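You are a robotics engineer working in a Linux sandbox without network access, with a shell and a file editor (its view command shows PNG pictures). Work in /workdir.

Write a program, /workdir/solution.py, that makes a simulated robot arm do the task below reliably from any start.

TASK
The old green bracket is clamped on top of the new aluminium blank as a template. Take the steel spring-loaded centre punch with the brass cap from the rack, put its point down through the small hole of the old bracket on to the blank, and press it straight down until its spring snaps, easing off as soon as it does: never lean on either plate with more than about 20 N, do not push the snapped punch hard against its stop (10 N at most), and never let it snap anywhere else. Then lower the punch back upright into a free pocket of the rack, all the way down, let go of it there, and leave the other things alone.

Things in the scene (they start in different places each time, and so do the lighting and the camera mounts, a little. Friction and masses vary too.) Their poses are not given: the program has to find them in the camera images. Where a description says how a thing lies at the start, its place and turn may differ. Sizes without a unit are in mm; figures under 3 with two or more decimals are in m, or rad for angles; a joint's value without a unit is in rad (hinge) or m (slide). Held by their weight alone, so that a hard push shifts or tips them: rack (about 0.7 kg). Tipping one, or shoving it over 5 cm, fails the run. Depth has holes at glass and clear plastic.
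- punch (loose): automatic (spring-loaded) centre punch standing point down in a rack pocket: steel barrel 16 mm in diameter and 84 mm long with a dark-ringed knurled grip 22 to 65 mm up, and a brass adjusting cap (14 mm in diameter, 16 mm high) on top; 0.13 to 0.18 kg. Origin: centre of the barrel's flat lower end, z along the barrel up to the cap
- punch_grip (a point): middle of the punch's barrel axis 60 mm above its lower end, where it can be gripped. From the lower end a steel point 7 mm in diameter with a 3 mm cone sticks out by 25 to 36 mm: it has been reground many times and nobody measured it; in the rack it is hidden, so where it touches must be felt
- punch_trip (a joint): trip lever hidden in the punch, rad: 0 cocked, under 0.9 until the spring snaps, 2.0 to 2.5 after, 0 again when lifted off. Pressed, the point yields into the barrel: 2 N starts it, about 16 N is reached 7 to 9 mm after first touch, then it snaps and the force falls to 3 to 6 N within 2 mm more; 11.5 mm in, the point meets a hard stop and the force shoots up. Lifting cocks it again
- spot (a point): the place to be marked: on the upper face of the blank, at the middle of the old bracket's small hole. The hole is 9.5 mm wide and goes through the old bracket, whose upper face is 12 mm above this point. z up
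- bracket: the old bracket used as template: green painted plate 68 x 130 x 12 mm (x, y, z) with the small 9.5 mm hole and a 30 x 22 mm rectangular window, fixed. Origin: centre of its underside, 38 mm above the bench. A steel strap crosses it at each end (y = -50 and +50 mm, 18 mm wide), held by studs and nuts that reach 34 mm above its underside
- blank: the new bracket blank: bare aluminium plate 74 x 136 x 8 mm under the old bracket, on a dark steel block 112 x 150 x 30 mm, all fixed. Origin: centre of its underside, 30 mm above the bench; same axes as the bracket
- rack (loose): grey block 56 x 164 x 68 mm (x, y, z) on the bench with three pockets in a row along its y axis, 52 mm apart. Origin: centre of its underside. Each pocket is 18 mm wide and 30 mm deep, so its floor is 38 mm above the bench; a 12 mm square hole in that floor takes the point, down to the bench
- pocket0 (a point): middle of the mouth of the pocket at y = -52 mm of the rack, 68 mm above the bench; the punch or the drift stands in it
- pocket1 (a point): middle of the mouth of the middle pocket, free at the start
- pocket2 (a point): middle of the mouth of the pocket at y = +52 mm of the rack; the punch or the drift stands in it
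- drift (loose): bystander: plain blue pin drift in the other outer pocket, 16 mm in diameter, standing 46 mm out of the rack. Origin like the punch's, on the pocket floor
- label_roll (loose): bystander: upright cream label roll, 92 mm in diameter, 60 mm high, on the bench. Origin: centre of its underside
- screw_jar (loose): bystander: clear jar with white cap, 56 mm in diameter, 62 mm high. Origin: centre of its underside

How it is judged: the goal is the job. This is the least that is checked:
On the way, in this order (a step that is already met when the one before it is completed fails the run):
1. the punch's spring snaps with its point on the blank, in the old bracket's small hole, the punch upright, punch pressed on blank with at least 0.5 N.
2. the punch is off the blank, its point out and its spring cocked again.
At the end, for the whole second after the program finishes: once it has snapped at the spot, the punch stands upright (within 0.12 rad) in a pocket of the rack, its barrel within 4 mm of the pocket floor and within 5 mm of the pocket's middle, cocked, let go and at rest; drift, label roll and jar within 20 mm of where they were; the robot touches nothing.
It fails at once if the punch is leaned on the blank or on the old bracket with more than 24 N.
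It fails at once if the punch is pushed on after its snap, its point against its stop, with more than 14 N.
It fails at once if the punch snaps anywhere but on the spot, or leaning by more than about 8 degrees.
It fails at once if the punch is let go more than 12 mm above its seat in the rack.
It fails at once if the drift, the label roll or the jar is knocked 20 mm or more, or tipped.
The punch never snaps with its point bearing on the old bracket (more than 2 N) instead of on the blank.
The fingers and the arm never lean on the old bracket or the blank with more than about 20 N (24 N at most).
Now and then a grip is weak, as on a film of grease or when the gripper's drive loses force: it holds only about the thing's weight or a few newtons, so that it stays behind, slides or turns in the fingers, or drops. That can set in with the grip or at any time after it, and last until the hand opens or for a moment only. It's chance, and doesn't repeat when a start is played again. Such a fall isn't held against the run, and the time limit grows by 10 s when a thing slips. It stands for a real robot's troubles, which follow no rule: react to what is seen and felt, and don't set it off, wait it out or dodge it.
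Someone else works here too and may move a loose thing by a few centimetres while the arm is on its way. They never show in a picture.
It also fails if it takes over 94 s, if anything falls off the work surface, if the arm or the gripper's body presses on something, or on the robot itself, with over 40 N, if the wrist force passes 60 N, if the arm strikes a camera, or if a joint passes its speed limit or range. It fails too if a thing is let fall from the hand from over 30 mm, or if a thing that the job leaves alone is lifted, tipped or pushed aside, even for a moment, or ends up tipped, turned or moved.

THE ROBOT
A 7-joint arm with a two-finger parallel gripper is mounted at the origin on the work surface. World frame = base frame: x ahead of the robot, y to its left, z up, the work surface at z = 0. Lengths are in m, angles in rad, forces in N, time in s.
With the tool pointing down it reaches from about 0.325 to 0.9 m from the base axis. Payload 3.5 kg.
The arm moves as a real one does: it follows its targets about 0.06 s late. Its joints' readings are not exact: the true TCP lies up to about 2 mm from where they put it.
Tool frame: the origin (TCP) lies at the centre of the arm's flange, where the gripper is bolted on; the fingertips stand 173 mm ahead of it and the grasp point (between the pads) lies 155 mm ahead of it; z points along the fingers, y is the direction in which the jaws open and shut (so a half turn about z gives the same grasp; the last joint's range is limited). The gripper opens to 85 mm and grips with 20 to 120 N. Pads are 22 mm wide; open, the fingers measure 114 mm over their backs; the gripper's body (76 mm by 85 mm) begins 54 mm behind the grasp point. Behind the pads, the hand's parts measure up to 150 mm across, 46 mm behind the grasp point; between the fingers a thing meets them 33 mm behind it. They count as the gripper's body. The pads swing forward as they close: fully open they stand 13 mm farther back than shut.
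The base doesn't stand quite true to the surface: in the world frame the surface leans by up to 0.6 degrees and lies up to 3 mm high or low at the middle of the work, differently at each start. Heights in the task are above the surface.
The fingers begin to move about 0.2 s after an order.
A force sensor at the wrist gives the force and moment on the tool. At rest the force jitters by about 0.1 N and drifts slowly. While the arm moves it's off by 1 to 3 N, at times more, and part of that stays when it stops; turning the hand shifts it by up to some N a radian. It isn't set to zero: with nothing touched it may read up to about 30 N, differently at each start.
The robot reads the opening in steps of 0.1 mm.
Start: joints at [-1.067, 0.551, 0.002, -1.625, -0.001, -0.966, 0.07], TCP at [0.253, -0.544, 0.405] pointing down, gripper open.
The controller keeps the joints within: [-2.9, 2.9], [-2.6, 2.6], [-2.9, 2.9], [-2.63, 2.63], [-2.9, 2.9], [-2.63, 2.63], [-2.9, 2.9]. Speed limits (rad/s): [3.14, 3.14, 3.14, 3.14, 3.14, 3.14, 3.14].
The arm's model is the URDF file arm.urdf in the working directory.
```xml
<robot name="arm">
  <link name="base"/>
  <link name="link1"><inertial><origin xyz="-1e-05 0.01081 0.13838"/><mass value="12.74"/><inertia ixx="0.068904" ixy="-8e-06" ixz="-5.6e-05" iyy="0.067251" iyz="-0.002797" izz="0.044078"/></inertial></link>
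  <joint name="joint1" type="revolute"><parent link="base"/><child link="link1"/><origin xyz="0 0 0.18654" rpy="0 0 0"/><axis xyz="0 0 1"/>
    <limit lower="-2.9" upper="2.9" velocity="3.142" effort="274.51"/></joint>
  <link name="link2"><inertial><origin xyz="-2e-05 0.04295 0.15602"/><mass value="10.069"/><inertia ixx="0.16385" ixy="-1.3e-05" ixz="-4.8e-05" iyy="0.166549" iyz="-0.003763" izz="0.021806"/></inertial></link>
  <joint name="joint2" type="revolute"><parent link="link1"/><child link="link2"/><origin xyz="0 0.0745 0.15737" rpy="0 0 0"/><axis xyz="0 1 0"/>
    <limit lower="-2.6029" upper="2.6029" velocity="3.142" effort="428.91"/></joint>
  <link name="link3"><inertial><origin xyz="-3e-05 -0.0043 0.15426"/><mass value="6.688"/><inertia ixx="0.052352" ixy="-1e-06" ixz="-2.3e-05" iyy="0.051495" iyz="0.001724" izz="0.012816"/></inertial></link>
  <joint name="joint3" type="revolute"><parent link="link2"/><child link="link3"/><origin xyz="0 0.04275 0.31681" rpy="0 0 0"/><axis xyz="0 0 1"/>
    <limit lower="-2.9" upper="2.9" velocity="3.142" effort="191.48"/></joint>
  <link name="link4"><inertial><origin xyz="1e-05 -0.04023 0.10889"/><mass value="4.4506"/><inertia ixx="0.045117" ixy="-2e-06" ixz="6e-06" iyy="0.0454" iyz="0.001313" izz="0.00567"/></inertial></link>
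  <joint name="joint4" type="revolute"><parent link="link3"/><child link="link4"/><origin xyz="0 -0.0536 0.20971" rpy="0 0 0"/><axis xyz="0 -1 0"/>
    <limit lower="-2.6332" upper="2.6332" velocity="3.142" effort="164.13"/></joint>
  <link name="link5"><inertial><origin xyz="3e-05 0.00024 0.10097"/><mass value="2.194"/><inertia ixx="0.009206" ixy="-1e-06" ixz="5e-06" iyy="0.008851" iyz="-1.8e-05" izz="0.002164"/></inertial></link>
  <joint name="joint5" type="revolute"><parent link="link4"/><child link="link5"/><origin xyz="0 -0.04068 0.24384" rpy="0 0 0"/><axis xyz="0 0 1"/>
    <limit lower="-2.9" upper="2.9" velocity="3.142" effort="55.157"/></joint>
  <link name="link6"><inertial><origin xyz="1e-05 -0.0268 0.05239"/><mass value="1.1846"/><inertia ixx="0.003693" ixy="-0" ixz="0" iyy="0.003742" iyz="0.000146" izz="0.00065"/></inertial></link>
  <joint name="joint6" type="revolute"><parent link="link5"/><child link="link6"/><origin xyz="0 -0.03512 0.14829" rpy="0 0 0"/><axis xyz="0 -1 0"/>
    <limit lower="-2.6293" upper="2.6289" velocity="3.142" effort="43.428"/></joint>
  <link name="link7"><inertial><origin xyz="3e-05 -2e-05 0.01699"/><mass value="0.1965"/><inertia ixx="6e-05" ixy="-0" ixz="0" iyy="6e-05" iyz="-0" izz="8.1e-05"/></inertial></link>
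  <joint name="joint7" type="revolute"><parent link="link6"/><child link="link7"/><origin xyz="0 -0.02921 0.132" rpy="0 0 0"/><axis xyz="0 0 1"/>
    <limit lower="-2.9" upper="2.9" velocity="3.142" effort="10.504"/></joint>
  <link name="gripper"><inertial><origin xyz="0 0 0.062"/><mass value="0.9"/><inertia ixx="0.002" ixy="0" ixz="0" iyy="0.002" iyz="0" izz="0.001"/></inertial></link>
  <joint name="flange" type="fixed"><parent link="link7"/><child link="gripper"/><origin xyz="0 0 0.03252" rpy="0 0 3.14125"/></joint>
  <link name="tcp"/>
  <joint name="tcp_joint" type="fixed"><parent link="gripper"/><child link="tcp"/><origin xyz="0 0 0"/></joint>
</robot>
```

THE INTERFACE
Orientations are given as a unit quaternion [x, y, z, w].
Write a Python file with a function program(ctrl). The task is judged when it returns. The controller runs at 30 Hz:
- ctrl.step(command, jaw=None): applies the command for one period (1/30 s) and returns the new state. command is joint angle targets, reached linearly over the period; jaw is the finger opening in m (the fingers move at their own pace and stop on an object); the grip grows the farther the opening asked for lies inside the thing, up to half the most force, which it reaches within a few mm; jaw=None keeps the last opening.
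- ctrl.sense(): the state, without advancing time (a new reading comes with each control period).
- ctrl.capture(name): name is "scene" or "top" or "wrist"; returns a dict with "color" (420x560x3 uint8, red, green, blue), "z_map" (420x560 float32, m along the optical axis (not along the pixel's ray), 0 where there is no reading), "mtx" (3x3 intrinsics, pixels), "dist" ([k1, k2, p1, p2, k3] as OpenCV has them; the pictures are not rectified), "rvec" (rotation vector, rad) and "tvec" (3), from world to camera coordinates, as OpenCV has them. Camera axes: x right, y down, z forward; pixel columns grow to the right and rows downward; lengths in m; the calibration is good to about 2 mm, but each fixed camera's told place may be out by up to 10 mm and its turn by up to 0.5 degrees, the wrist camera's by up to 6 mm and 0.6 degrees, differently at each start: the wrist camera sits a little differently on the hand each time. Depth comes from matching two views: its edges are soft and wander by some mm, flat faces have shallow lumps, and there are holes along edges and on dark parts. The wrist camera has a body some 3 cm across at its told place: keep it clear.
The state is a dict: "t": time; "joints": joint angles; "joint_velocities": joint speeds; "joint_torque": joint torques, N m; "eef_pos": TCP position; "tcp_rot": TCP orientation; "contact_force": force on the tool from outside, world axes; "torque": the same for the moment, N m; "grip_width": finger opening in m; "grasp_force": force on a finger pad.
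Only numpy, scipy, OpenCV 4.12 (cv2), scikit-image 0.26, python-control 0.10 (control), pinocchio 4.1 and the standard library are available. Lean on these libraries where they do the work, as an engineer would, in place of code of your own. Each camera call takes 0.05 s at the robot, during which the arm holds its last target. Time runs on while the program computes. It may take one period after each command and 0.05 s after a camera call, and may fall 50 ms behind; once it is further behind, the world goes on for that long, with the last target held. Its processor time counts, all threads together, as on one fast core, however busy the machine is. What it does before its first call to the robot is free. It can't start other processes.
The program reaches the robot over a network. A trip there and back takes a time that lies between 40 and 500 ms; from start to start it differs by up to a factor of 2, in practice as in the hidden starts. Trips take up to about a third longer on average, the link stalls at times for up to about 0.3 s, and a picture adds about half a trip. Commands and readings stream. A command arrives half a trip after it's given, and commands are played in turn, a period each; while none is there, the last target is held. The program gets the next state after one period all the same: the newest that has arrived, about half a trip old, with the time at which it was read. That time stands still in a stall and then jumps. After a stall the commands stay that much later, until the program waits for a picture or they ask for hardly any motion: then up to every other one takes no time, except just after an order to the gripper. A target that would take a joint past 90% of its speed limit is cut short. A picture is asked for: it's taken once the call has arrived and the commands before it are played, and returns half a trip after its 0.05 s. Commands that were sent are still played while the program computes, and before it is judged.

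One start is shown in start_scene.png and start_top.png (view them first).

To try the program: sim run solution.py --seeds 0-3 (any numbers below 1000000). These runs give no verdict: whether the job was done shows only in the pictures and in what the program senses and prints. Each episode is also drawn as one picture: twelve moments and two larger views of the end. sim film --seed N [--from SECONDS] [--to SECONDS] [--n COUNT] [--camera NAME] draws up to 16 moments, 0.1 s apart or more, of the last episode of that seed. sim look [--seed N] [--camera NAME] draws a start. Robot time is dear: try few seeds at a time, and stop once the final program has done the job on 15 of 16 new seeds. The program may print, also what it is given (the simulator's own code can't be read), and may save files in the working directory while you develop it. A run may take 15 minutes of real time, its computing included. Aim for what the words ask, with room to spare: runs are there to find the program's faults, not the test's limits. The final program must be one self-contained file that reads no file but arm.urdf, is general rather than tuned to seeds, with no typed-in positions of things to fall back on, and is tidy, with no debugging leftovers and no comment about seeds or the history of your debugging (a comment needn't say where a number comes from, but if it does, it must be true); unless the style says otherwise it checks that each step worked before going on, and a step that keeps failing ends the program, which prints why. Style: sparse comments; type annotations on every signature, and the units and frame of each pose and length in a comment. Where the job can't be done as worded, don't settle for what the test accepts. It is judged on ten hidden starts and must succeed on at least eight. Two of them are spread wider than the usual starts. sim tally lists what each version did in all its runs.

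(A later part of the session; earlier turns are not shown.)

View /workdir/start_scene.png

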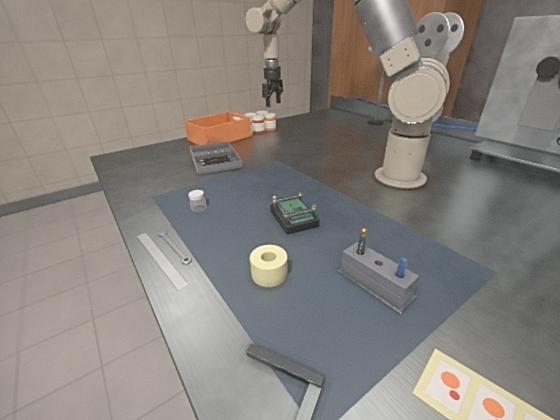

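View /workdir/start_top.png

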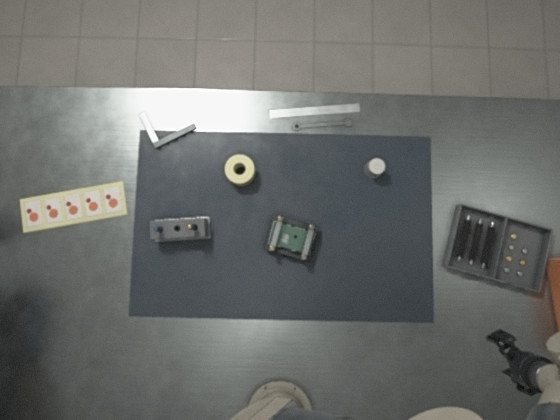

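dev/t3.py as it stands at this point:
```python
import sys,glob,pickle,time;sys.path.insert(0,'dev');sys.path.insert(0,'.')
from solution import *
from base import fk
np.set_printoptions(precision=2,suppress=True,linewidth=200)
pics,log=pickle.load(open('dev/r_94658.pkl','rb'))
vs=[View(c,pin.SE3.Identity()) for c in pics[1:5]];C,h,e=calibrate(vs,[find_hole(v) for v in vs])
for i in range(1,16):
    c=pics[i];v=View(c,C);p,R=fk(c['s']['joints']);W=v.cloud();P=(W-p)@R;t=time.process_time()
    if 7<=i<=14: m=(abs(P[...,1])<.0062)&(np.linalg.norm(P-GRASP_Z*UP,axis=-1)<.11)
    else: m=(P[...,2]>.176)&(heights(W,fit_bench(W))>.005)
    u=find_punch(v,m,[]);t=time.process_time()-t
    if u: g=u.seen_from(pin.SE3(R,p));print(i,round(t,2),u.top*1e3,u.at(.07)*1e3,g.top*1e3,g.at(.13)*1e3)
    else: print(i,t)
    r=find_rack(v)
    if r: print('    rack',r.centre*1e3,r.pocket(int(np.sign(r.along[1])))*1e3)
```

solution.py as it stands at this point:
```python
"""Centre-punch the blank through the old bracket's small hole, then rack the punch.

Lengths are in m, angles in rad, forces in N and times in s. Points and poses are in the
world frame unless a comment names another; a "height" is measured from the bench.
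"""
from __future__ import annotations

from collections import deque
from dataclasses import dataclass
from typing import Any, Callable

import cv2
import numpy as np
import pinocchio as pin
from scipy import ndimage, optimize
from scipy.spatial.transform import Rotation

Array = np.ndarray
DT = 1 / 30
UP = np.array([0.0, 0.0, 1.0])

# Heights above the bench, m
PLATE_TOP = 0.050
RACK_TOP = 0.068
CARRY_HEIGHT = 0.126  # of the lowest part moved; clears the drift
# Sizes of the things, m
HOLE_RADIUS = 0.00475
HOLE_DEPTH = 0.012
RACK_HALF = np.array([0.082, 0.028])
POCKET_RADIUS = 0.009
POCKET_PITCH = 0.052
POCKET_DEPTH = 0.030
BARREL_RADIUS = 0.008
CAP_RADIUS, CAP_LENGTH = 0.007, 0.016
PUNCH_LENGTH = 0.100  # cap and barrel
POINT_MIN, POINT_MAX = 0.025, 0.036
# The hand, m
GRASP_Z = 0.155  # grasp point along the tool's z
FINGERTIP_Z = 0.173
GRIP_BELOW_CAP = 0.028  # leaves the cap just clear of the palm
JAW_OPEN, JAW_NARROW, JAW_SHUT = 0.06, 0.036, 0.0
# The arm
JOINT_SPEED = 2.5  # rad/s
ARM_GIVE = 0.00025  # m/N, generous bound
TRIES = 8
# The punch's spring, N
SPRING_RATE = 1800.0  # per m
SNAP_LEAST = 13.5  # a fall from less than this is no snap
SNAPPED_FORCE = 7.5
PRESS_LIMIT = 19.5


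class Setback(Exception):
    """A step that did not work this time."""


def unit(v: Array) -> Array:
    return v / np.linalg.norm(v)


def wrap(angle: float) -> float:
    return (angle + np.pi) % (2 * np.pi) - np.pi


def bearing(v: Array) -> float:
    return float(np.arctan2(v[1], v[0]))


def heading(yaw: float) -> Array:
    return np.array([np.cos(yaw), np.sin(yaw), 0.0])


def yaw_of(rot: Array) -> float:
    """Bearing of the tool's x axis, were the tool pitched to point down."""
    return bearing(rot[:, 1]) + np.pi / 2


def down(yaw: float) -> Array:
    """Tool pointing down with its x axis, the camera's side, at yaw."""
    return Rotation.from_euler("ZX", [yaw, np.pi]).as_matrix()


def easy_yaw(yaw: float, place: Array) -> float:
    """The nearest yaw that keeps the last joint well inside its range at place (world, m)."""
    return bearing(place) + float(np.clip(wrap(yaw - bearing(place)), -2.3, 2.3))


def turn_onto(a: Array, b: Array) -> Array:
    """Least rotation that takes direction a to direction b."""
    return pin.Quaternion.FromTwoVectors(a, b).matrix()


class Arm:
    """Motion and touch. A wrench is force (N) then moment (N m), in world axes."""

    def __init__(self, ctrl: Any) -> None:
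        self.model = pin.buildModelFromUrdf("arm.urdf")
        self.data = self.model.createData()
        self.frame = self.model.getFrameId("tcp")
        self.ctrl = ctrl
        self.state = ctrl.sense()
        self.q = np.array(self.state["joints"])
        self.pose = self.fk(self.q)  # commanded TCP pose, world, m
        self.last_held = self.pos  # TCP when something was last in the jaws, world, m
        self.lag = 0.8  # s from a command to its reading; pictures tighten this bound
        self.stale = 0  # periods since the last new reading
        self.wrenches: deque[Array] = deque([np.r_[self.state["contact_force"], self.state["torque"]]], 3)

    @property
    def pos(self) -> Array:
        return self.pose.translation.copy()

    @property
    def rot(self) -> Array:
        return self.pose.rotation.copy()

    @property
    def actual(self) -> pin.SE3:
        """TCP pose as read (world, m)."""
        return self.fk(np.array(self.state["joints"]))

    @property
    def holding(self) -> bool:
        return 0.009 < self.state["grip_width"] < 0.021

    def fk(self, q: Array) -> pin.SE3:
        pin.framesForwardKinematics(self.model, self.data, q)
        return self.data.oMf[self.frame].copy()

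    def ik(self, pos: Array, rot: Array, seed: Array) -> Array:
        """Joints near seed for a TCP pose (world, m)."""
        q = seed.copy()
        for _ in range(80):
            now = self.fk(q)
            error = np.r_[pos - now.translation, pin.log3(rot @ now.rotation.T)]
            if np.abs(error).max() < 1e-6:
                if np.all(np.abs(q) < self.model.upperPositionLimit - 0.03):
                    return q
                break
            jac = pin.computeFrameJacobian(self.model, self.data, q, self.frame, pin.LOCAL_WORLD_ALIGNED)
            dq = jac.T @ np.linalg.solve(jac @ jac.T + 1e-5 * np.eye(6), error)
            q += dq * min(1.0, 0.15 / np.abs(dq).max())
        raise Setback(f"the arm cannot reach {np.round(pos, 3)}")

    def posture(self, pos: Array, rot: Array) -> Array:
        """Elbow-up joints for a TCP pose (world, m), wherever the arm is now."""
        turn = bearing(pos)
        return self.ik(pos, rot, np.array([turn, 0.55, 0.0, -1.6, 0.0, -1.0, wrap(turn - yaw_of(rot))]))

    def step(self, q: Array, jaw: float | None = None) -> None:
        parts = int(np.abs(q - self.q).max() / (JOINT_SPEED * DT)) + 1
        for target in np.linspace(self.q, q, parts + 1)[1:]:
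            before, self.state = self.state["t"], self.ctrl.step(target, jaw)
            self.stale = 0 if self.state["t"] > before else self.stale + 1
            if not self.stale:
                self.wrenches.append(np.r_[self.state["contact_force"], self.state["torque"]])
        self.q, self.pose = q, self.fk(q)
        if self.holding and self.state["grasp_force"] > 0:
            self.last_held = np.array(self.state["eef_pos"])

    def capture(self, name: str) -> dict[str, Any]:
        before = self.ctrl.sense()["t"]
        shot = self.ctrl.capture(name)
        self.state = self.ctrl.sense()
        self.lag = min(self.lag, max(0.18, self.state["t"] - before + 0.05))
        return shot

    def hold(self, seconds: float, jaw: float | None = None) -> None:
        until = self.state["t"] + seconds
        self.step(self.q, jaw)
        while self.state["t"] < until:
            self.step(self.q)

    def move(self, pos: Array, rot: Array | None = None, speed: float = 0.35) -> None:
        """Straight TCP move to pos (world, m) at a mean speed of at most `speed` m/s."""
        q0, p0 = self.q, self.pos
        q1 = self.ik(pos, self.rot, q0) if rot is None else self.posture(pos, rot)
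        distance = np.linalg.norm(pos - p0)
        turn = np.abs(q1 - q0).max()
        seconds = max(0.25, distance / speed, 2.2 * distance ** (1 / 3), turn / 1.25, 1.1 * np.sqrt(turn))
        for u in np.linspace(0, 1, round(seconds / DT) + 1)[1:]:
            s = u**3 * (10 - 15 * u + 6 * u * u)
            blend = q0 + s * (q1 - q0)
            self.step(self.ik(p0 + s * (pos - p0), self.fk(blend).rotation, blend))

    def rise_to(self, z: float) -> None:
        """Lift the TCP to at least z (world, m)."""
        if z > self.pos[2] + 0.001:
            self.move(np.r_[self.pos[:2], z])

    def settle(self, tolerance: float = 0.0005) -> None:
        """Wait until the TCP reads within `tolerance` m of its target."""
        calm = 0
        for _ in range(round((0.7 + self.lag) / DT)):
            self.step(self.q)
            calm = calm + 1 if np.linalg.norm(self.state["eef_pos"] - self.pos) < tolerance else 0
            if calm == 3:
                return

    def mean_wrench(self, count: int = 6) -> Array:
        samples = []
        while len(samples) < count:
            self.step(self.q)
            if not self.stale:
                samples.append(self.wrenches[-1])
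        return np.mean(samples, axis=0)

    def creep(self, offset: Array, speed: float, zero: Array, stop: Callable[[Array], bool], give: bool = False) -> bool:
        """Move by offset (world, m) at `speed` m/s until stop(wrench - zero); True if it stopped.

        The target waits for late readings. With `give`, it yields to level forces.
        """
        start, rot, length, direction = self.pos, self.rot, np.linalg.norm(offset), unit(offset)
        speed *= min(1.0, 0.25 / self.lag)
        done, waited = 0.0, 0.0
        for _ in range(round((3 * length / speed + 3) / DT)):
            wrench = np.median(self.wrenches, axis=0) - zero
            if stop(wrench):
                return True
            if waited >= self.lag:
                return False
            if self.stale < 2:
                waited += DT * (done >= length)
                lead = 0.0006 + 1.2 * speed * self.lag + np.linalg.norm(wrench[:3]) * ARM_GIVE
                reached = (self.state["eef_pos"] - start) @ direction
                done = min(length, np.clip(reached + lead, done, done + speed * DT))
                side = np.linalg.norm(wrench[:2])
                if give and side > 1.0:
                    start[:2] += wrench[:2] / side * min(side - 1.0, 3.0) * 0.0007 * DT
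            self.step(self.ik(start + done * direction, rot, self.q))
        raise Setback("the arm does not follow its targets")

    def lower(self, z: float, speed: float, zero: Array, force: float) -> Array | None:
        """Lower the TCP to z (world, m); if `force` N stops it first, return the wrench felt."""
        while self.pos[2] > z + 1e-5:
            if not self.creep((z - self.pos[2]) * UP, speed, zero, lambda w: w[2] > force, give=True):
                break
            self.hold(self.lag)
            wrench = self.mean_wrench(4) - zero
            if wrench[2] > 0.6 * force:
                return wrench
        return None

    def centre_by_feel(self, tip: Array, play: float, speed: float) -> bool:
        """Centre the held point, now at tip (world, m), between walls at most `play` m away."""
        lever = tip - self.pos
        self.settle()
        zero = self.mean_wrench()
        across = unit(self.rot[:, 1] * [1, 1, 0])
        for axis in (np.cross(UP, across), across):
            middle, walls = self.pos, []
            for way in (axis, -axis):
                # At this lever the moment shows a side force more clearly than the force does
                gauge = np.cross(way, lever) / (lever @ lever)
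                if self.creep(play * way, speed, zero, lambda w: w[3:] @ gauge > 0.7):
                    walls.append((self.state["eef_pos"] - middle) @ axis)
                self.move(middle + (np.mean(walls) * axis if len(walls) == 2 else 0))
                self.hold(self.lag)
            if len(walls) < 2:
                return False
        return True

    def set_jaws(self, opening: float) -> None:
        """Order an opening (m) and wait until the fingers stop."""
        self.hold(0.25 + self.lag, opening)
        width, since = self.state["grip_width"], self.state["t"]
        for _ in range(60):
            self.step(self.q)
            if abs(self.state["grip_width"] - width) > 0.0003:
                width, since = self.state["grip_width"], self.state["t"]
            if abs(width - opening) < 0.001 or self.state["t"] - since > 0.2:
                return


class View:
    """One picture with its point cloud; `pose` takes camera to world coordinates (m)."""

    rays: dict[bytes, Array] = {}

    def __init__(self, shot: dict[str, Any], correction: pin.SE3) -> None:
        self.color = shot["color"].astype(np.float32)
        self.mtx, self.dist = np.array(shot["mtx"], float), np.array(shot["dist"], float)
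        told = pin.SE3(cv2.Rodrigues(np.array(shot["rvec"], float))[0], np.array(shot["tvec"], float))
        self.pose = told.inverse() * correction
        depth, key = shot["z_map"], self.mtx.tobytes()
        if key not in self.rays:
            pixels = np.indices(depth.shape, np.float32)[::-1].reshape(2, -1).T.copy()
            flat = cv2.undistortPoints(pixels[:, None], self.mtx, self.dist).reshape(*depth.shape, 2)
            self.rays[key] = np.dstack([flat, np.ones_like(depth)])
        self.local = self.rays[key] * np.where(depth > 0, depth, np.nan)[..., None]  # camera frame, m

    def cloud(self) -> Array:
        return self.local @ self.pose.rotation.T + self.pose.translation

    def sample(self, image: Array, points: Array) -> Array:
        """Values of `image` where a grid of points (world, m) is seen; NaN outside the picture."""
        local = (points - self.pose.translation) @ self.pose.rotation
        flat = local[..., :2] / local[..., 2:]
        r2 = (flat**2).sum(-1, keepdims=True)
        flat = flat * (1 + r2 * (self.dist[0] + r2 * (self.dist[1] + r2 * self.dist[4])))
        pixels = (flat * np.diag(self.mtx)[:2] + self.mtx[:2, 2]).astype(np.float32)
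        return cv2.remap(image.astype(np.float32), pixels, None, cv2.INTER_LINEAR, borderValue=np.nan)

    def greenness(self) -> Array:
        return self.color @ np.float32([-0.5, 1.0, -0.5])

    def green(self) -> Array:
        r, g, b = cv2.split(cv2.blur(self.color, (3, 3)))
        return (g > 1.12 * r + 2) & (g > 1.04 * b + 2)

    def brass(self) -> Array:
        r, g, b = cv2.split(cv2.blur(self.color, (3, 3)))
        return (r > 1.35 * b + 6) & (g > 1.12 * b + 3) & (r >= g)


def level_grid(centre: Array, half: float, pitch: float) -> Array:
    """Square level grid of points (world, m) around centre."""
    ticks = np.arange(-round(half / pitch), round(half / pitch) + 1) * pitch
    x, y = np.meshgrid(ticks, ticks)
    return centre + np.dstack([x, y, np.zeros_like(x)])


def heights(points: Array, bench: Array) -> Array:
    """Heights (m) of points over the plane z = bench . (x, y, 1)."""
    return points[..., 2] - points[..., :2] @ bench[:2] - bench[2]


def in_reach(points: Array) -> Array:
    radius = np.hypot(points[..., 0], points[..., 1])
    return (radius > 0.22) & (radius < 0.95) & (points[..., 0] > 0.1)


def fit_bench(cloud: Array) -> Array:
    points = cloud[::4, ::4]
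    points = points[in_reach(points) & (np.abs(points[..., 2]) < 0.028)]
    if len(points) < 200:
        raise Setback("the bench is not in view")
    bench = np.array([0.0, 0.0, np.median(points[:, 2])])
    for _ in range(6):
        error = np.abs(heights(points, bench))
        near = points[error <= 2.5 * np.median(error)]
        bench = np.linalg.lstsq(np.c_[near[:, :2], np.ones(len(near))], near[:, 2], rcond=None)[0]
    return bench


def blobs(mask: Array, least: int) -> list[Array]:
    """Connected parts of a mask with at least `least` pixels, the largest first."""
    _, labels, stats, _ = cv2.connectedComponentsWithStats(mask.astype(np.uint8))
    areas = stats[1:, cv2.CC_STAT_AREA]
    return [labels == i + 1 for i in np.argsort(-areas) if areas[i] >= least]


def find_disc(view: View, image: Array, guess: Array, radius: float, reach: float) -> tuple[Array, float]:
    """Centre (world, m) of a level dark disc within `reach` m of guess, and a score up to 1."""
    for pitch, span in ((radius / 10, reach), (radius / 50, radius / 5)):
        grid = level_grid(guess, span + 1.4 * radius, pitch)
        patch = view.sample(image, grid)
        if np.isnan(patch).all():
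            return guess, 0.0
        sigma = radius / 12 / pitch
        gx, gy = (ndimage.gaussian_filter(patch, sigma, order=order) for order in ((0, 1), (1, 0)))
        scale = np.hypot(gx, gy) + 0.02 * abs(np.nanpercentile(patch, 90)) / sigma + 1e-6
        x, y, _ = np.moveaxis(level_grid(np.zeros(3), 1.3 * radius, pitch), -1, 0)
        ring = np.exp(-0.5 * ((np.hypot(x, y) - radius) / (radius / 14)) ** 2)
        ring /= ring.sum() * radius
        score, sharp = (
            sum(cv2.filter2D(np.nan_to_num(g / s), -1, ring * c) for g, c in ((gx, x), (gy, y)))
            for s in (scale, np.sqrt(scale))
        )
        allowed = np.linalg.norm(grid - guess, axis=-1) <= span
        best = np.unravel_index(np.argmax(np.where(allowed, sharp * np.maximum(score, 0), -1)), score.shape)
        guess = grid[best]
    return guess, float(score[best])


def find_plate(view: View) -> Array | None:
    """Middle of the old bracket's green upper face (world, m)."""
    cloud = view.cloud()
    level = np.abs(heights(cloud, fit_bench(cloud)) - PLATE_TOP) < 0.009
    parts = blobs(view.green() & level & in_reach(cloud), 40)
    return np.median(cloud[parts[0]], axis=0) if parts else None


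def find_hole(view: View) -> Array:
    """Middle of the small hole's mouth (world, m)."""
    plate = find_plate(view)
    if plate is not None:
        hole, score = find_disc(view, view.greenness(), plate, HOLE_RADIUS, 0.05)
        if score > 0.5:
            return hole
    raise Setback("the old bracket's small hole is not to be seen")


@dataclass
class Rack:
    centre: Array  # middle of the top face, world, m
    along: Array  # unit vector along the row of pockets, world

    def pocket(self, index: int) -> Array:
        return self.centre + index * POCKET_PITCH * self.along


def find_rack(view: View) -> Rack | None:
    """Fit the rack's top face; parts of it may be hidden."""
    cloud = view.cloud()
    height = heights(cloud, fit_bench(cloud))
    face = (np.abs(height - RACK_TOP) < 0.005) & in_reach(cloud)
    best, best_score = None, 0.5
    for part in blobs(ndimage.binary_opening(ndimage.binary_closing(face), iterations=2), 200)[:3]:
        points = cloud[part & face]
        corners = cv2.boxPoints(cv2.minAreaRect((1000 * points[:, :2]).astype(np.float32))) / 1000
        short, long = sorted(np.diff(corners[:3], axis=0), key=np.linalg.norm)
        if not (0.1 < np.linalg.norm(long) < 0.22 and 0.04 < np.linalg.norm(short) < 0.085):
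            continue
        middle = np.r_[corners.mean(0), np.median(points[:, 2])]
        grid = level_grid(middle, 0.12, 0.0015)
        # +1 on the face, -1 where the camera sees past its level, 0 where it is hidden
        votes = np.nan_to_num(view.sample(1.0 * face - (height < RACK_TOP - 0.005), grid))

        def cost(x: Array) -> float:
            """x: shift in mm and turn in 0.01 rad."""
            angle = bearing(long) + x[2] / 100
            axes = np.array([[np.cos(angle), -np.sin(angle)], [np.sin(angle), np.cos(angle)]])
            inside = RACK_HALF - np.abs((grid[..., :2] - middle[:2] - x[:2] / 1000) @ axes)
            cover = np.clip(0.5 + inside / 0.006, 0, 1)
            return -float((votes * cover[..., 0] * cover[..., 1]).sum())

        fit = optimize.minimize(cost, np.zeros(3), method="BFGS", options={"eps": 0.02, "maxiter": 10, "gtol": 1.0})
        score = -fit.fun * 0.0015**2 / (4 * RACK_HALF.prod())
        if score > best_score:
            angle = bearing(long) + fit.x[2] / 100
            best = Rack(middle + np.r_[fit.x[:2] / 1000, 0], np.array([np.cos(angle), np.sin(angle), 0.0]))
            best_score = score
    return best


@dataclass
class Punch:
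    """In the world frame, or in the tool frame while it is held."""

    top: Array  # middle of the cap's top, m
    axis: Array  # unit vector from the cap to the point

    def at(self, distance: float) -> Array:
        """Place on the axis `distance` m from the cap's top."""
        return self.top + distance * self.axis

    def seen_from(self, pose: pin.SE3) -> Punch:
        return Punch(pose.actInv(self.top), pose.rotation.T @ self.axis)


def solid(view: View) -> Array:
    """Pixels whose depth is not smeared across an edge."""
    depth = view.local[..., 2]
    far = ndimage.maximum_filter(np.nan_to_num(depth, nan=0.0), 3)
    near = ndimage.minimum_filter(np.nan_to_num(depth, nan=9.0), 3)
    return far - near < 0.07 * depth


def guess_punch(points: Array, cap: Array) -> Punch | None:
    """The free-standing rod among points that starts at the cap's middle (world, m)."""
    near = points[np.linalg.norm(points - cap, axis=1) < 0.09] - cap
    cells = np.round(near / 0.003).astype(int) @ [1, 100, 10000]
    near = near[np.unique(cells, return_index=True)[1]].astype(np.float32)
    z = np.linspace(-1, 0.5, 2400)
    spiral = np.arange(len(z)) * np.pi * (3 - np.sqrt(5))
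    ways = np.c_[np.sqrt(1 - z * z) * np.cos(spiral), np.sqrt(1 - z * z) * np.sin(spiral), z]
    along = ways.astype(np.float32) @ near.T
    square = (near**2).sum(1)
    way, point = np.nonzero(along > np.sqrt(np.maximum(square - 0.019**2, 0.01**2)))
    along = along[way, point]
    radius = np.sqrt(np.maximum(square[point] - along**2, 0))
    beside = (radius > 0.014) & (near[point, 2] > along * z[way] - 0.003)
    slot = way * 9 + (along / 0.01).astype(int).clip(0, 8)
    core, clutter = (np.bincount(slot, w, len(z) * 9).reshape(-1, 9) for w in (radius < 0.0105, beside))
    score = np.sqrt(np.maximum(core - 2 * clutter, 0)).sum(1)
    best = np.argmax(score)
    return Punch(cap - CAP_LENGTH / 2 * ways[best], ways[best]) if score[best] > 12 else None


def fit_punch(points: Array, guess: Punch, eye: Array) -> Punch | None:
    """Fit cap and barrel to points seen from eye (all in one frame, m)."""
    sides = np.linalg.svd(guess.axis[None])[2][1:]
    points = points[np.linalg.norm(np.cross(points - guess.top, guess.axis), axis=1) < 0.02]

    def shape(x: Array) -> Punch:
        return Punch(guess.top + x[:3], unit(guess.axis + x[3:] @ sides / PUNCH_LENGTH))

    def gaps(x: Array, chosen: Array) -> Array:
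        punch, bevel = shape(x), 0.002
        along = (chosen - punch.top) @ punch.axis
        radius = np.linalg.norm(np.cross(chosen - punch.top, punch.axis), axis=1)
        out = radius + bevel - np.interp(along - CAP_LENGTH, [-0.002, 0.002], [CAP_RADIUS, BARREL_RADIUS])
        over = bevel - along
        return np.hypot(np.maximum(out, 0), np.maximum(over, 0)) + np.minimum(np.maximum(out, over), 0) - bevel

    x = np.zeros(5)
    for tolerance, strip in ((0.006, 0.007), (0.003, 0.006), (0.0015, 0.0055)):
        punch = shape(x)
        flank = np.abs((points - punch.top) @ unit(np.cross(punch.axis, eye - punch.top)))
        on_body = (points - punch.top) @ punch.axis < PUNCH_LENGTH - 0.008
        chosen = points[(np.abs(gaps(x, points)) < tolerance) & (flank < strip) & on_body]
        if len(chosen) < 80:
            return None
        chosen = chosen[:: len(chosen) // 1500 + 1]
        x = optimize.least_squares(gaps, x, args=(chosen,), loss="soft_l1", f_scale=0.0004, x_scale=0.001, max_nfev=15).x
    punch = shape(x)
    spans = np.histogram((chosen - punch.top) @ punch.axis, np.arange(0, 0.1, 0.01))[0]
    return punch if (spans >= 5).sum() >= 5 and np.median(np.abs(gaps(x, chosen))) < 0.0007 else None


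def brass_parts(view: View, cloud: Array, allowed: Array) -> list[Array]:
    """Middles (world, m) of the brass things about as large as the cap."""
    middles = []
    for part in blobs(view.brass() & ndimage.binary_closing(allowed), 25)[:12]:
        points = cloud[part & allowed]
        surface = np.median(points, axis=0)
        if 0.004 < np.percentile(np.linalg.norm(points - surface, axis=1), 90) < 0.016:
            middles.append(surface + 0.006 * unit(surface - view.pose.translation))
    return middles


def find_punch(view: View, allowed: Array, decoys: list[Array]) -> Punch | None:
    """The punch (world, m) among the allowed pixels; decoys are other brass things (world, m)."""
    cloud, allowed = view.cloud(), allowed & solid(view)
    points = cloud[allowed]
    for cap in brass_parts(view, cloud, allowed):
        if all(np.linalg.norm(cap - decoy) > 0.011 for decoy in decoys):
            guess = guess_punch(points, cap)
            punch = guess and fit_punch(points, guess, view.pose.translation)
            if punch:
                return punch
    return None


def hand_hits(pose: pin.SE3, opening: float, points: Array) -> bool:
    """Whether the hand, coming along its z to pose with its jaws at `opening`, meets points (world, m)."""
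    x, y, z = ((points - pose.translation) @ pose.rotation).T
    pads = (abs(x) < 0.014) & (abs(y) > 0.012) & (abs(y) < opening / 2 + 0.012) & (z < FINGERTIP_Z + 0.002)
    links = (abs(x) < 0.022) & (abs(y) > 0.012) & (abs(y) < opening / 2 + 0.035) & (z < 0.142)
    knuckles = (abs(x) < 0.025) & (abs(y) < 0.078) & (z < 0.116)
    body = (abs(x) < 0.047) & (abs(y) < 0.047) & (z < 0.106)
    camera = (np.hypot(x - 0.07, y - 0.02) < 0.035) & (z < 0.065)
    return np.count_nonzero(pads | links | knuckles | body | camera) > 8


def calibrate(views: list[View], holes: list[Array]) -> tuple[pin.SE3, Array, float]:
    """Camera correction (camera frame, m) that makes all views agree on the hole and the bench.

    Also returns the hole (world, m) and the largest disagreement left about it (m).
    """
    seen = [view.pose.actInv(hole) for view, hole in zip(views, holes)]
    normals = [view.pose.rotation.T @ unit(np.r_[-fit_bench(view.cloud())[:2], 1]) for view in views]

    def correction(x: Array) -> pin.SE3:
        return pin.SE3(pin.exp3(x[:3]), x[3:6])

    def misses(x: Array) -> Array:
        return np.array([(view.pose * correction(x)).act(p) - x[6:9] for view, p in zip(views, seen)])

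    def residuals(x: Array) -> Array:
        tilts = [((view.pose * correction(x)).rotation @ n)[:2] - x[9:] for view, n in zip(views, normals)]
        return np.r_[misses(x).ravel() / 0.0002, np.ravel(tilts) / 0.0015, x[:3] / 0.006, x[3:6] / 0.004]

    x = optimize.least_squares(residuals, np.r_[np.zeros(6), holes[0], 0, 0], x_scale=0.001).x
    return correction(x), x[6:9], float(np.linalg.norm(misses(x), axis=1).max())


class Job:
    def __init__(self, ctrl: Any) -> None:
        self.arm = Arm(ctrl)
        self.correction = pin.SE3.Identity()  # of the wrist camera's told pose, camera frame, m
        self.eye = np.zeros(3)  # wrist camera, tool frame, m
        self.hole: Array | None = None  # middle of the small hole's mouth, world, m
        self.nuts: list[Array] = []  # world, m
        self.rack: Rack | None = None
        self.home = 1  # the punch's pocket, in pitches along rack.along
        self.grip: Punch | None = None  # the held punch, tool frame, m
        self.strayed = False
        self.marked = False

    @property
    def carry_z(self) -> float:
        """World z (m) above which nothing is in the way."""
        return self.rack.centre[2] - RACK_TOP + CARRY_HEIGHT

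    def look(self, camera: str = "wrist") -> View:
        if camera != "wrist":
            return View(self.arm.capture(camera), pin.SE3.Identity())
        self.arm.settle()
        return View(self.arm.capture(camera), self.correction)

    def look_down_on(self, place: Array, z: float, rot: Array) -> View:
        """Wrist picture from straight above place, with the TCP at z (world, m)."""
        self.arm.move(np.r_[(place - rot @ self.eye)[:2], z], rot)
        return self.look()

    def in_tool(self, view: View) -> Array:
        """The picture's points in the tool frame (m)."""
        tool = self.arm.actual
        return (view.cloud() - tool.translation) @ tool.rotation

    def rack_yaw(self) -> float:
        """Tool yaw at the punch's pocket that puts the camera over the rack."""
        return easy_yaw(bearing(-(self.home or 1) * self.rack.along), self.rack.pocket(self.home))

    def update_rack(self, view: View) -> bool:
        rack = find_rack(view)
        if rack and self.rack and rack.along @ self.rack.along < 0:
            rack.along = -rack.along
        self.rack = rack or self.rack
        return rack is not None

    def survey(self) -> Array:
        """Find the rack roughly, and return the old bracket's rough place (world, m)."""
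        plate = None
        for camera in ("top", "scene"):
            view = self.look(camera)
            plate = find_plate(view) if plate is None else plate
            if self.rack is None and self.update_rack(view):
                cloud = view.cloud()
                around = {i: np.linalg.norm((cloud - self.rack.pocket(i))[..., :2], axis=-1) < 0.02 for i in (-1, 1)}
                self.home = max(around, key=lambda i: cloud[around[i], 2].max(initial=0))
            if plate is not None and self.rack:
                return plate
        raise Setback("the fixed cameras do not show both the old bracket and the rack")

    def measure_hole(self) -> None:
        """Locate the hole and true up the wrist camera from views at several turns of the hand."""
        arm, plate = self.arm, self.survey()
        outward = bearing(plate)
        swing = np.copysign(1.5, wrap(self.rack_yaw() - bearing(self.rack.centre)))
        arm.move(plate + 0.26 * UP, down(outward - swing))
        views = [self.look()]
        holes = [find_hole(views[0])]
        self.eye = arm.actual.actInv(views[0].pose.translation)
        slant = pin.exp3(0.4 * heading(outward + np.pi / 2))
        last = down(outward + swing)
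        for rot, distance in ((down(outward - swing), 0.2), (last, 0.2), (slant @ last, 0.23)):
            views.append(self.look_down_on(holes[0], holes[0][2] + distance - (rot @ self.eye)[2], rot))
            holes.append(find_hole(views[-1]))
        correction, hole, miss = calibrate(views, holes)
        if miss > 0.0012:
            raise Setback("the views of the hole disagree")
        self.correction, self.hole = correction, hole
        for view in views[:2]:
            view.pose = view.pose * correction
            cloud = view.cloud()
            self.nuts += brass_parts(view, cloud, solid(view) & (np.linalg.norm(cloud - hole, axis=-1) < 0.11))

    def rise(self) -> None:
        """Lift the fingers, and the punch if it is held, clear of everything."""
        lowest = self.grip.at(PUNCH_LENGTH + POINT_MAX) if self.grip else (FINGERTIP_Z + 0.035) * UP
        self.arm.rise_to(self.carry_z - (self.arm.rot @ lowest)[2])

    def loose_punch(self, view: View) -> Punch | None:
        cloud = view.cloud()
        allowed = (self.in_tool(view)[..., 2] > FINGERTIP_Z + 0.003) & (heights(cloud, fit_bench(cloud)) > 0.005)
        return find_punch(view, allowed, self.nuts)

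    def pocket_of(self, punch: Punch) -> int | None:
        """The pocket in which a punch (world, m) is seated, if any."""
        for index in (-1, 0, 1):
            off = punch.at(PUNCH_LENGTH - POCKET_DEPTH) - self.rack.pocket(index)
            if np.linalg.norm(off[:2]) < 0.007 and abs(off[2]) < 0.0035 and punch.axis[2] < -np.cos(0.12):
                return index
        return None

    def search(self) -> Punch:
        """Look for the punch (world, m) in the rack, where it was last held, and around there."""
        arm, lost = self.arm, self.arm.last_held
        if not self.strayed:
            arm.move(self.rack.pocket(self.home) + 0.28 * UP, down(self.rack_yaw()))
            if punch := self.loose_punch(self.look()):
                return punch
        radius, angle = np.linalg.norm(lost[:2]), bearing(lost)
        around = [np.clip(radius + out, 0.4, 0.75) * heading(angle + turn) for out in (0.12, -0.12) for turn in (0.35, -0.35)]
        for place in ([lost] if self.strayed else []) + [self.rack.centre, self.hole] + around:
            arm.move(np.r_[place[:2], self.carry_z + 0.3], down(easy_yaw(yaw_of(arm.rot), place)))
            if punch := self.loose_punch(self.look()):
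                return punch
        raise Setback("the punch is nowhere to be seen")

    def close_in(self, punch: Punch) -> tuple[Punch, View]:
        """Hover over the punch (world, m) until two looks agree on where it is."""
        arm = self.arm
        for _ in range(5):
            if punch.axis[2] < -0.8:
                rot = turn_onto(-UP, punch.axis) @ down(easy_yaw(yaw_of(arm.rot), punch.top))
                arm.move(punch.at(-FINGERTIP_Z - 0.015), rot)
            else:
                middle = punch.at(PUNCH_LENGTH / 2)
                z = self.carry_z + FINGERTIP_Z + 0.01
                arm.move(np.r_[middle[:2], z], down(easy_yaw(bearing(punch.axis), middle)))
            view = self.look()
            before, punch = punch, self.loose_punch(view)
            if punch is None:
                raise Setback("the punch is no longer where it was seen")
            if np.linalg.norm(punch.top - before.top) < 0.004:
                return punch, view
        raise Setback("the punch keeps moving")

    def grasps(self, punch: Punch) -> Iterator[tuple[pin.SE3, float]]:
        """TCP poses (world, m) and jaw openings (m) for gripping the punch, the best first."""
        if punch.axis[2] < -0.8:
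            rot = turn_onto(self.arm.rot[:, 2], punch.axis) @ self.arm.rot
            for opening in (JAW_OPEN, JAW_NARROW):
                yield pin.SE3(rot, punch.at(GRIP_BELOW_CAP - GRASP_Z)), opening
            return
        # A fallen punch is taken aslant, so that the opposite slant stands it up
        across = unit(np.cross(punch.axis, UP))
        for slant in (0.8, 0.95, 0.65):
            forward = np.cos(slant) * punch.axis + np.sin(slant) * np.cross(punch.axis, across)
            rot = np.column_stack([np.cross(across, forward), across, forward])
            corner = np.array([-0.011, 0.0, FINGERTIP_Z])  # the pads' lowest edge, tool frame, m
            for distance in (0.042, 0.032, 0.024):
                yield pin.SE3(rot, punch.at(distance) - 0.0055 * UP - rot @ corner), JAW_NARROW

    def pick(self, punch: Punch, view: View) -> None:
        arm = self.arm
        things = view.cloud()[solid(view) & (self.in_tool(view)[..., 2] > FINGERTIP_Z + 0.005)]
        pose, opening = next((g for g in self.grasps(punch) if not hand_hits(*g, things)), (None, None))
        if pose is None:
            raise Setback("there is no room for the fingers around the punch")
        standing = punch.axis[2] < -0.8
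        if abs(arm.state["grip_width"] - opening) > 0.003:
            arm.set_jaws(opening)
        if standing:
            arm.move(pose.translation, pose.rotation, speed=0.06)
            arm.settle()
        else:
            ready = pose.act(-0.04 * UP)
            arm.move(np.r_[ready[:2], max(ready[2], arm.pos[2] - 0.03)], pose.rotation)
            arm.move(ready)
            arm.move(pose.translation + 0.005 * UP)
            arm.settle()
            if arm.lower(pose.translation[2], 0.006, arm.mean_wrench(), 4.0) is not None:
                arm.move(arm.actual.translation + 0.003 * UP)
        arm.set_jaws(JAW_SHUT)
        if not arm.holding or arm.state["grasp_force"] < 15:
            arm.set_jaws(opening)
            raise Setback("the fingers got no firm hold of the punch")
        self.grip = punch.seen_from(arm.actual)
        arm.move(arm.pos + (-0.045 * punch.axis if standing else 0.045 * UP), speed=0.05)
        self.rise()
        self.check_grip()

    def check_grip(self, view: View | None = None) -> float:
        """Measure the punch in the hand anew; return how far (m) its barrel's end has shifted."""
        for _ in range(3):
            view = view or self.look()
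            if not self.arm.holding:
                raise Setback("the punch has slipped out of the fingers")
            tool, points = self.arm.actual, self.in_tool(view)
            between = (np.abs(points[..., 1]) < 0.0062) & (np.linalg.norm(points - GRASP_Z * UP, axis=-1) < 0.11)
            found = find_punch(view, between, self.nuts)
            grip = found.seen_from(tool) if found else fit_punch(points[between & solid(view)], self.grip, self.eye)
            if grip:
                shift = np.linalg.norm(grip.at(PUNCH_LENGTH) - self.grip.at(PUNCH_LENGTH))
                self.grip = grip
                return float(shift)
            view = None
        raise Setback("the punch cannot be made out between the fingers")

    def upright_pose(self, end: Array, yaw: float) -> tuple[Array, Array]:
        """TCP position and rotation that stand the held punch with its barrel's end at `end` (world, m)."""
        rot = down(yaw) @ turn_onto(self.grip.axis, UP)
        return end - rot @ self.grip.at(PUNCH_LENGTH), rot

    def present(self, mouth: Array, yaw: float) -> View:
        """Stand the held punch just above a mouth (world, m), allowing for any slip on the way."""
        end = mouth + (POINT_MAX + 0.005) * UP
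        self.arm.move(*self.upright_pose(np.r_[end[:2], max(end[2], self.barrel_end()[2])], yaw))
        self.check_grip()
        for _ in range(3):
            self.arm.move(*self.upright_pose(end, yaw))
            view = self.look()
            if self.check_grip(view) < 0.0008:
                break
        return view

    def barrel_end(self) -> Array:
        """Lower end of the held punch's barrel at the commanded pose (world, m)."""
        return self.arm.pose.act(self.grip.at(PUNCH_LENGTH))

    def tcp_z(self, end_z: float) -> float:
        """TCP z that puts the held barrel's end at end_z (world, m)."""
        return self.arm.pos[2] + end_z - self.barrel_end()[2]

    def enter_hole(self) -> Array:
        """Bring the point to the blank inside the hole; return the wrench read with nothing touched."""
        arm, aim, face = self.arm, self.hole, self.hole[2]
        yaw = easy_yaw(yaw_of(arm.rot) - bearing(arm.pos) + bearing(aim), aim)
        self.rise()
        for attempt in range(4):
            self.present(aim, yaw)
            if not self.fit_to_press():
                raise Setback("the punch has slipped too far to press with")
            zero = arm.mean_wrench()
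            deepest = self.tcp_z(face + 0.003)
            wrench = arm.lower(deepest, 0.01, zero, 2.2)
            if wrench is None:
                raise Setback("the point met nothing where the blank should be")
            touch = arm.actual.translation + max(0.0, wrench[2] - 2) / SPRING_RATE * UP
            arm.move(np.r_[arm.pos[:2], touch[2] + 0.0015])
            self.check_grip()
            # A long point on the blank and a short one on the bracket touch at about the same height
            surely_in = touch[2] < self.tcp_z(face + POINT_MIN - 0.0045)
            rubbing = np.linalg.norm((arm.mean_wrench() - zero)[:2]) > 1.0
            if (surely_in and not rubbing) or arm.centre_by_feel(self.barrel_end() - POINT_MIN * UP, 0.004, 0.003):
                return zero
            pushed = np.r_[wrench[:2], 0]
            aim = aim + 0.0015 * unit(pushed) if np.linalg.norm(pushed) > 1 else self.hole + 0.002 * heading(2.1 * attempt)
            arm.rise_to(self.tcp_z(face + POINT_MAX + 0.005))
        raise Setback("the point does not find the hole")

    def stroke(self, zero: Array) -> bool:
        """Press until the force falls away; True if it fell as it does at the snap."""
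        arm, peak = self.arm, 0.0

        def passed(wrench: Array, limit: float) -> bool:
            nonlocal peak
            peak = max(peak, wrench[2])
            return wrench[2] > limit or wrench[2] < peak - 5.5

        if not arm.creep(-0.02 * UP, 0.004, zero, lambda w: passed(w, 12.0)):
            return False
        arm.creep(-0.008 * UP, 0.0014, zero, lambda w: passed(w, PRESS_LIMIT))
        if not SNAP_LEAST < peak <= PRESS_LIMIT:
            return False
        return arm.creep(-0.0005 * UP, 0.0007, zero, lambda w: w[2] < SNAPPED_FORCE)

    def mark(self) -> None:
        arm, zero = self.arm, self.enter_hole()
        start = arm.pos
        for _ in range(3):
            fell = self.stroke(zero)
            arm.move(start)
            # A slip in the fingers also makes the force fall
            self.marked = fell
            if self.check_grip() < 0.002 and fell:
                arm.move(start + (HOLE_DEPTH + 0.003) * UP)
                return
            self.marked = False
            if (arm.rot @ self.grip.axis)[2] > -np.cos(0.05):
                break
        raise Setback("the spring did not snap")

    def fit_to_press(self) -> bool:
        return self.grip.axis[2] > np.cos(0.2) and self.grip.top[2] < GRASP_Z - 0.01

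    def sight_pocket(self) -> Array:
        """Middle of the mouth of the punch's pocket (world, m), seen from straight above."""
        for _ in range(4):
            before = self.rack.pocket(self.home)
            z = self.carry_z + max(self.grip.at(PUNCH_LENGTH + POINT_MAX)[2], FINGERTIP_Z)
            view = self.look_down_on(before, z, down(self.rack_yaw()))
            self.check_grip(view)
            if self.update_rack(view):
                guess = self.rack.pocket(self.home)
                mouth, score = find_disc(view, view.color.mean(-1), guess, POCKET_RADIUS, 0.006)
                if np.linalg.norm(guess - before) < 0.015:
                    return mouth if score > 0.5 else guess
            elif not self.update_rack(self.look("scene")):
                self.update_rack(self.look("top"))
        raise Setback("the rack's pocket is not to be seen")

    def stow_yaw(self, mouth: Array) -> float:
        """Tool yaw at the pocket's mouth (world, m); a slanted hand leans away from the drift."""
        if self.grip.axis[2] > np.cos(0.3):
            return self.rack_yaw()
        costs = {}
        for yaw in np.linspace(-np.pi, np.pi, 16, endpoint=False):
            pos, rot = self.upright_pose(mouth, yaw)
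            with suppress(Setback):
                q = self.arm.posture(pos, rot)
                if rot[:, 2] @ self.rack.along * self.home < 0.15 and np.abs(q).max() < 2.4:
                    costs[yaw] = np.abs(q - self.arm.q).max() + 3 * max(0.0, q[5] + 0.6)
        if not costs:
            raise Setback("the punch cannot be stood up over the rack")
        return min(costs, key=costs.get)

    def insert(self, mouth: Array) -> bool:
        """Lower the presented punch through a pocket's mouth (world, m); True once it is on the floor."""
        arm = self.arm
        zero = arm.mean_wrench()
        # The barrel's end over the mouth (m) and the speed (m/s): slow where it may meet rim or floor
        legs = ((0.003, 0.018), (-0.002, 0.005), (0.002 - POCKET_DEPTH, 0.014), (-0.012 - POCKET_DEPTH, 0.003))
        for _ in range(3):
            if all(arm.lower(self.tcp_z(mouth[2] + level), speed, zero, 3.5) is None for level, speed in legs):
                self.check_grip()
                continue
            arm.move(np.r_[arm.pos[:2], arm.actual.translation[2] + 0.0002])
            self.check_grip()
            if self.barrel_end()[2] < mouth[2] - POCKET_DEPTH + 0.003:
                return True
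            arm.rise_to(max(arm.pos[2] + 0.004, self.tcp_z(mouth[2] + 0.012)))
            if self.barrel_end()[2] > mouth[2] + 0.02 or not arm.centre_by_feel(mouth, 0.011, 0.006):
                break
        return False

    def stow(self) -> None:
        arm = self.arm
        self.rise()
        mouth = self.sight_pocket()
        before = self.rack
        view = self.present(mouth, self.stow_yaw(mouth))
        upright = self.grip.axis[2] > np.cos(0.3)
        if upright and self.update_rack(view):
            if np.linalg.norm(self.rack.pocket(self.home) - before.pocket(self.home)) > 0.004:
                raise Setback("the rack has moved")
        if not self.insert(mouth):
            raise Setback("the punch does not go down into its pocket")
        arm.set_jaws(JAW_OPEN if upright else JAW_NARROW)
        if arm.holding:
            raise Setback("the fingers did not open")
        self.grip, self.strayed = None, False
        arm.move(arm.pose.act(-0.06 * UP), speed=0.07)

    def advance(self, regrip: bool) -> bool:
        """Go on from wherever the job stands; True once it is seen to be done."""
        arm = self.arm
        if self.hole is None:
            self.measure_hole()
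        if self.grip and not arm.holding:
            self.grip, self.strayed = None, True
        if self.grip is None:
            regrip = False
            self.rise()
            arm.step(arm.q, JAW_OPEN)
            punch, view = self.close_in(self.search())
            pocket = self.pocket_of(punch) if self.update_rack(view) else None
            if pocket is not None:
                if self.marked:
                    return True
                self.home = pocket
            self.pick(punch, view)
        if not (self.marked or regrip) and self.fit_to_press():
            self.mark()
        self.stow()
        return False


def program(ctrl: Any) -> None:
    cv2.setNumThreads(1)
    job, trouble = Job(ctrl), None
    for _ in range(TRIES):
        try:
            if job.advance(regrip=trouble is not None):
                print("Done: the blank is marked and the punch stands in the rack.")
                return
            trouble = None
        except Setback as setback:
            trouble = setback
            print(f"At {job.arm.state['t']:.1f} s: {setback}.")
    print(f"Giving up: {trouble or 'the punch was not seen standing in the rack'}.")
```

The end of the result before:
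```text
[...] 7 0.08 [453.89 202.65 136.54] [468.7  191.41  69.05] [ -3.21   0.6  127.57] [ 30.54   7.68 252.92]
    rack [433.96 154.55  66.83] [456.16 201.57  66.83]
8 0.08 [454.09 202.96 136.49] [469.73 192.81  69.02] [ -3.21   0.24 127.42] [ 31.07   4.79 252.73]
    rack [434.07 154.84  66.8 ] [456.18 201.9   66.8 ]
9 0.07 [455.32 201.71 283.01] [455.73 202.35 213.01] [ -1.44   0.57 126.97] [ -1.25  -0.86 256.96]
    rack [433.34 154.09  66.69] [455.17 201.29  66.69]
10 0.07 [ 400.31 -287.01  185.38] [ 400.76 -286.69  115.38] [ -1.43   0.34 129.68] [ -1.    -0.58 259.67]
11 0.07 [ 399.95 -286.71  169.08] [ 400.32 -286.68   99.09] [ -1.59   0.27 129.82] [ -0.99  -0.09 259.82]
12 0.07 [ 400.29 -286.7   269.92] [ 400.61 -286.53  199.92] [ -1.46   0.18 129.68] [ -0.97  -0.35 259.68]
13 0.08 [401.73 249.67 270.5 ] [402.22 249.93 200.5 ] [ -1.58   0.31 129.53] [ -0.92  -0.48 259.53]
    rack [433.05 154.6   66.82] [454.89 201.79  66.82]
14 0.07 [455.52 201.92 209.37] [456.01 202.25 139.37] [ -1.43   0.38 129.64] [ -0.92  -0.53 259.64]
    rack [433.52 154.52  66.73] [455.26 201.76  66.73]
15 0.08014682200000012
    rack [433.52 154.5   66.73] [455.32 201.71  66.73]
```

```bash
cd /workdir; python - <<'E'
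s=open('solution.py').read()
a=s.index("    beside = (radius");b=s.index("def fit_punch")
s=s[:a]+'''    skin = np.abs(radius - BARREL_RADIUS) < 0.003
    beside = (radius > 0.013) & ((near[point, 2] > along * z[way] - 0.003) | (z[way] < -0.7))
    slot = way * 8 + (along / 0.01 - 1).astype(int).clip(0, 7)
    rod, clutter = (np.bincount(slot, w, len(z) * 8).reshape(-1, 8) for w in (skin, beside | (radius < 0.004)))
    support = np.maximum(rod - 2 * clutter, 0)
    unbroken = np.cumsum(support < 2, axis=1) < 2
    score = (np.sqrt(support) * unbroken).sum(1)
    best = np.argmax(score)
    return Punch(cap - CAP_LENGTH / 2 * ways[best], ways[best]) if score[best] > 12 else None


'''+s[b:]
open('solution.py','w').write(s)
E
cat >> dev/t3.py <<'E'
    if i in(5,6,15):
        a=m&solid(v)
        for cp in brass_parts(v,W,a):
            g=guess_punch(W[a],cp);print(cp*1e3,g)
E
OMP_NUM_THREADS=1 python dev/t3.py | grep -v rack
```

```text
1 0.15 [ 426.44 -340.09   60.79] [ 360.33 -317.11   61.8 ] [ 36.78 -45.21 250.23] [ 63.43  82.01 248.31]
2 0.13 [ 332.72 -303.66   61.6 ] [ 395.97 -333.66   61.97] [120.96  68.35 204.41] [108.22 -61.03 203.75]
3 0.12 [ 467.62 -248.76   61.76] [ 404.69 -218.13   62.74] [ 11.05 -47.07 228.82] [-103.72  -26.5   171.33]
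4 0.13 [ 373.6  -207.79   62.58] [ 438.46 -234.13   62.59] [110.4  -49.27 203.3 ] [148.37  75.06 203.3 ]
5 0.08 [456.75 202.07 136.8 ] [453.24 201.59  66.89] [ 63.81 -26.95 237.19] [ 58.3  -23.31 367.02]
[455.5  200.78 130.52] Punch(top=array([0.46, 0.2 , 0.14]), axis=array([-0.03,  0.02, -1.  ]))
6 0.09 [455.43 201.93 136.95] [456.27 202.13  66.96] [ -0.69  -1.39 195.59] [  0.52  -2.3  325.58]
[456.28 201.11 130.75] Punch(top=array([0.46, 0.2 , 0.14]), axis=array([ 0.,  0., -1.]))
7 0.08 [455.36 201.89 137.02] [455.8  202.2   67.02] [ -1.55   0.66 127.09] [ -1.13  -0.13 257.09]
8 0.07 [455.59 202.19 137.03] [455.94 202.13  67.03] [ -1.52   0.28 126.89] [ -0.96   0.17 256.88]
9 0.07 [455.27 201.68 283.04] [455.74 202.36 213.04] [ -1.46   0.62 126.94] [ -1.22  -0.92 256.93]
10 0.07 [ 400.25 -287.09  185.38] [ 400.77 -286.67  115.38] [ -1.45   0.43 129.68] [ -1.    -0.7  259.67]
11 0.05 [ 399.95 -286.71  169.07] [ 400.31 -286.65   99.08] [ -1.59   0.27 129.83] [ -1.02  -0.15 259.83]
12 0.07 [ 400.38 -286.61  269.86] [ 400.62 -286.53  199.86] [ -1.43   0.06 129.74] [ -0.98  -0.25 259.74]
13 0.07 [401.79 249.72 270.4 ] [402.2  249.92 200.4 ] [ -1.54   0.25 129.63] [ -0.97  -0.39 259.63]
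14 0.07 [455.55 201.96 209.43] [456.01 202.25 139.44] [ -1.42   0.34 129.58] [ -0.93  -0.48 259.58]
15 0.08 [455.51 201.88 137.03] [455.33 201.77  67.03] [ -1.22   0.25 222.62] [ -1.37   0.51 352.62]
[455.75 200.6  130.76] Punch(top=array([0.46, 0.2 , 0.14]), axis=array([ 0.,  0., -1.]))
```

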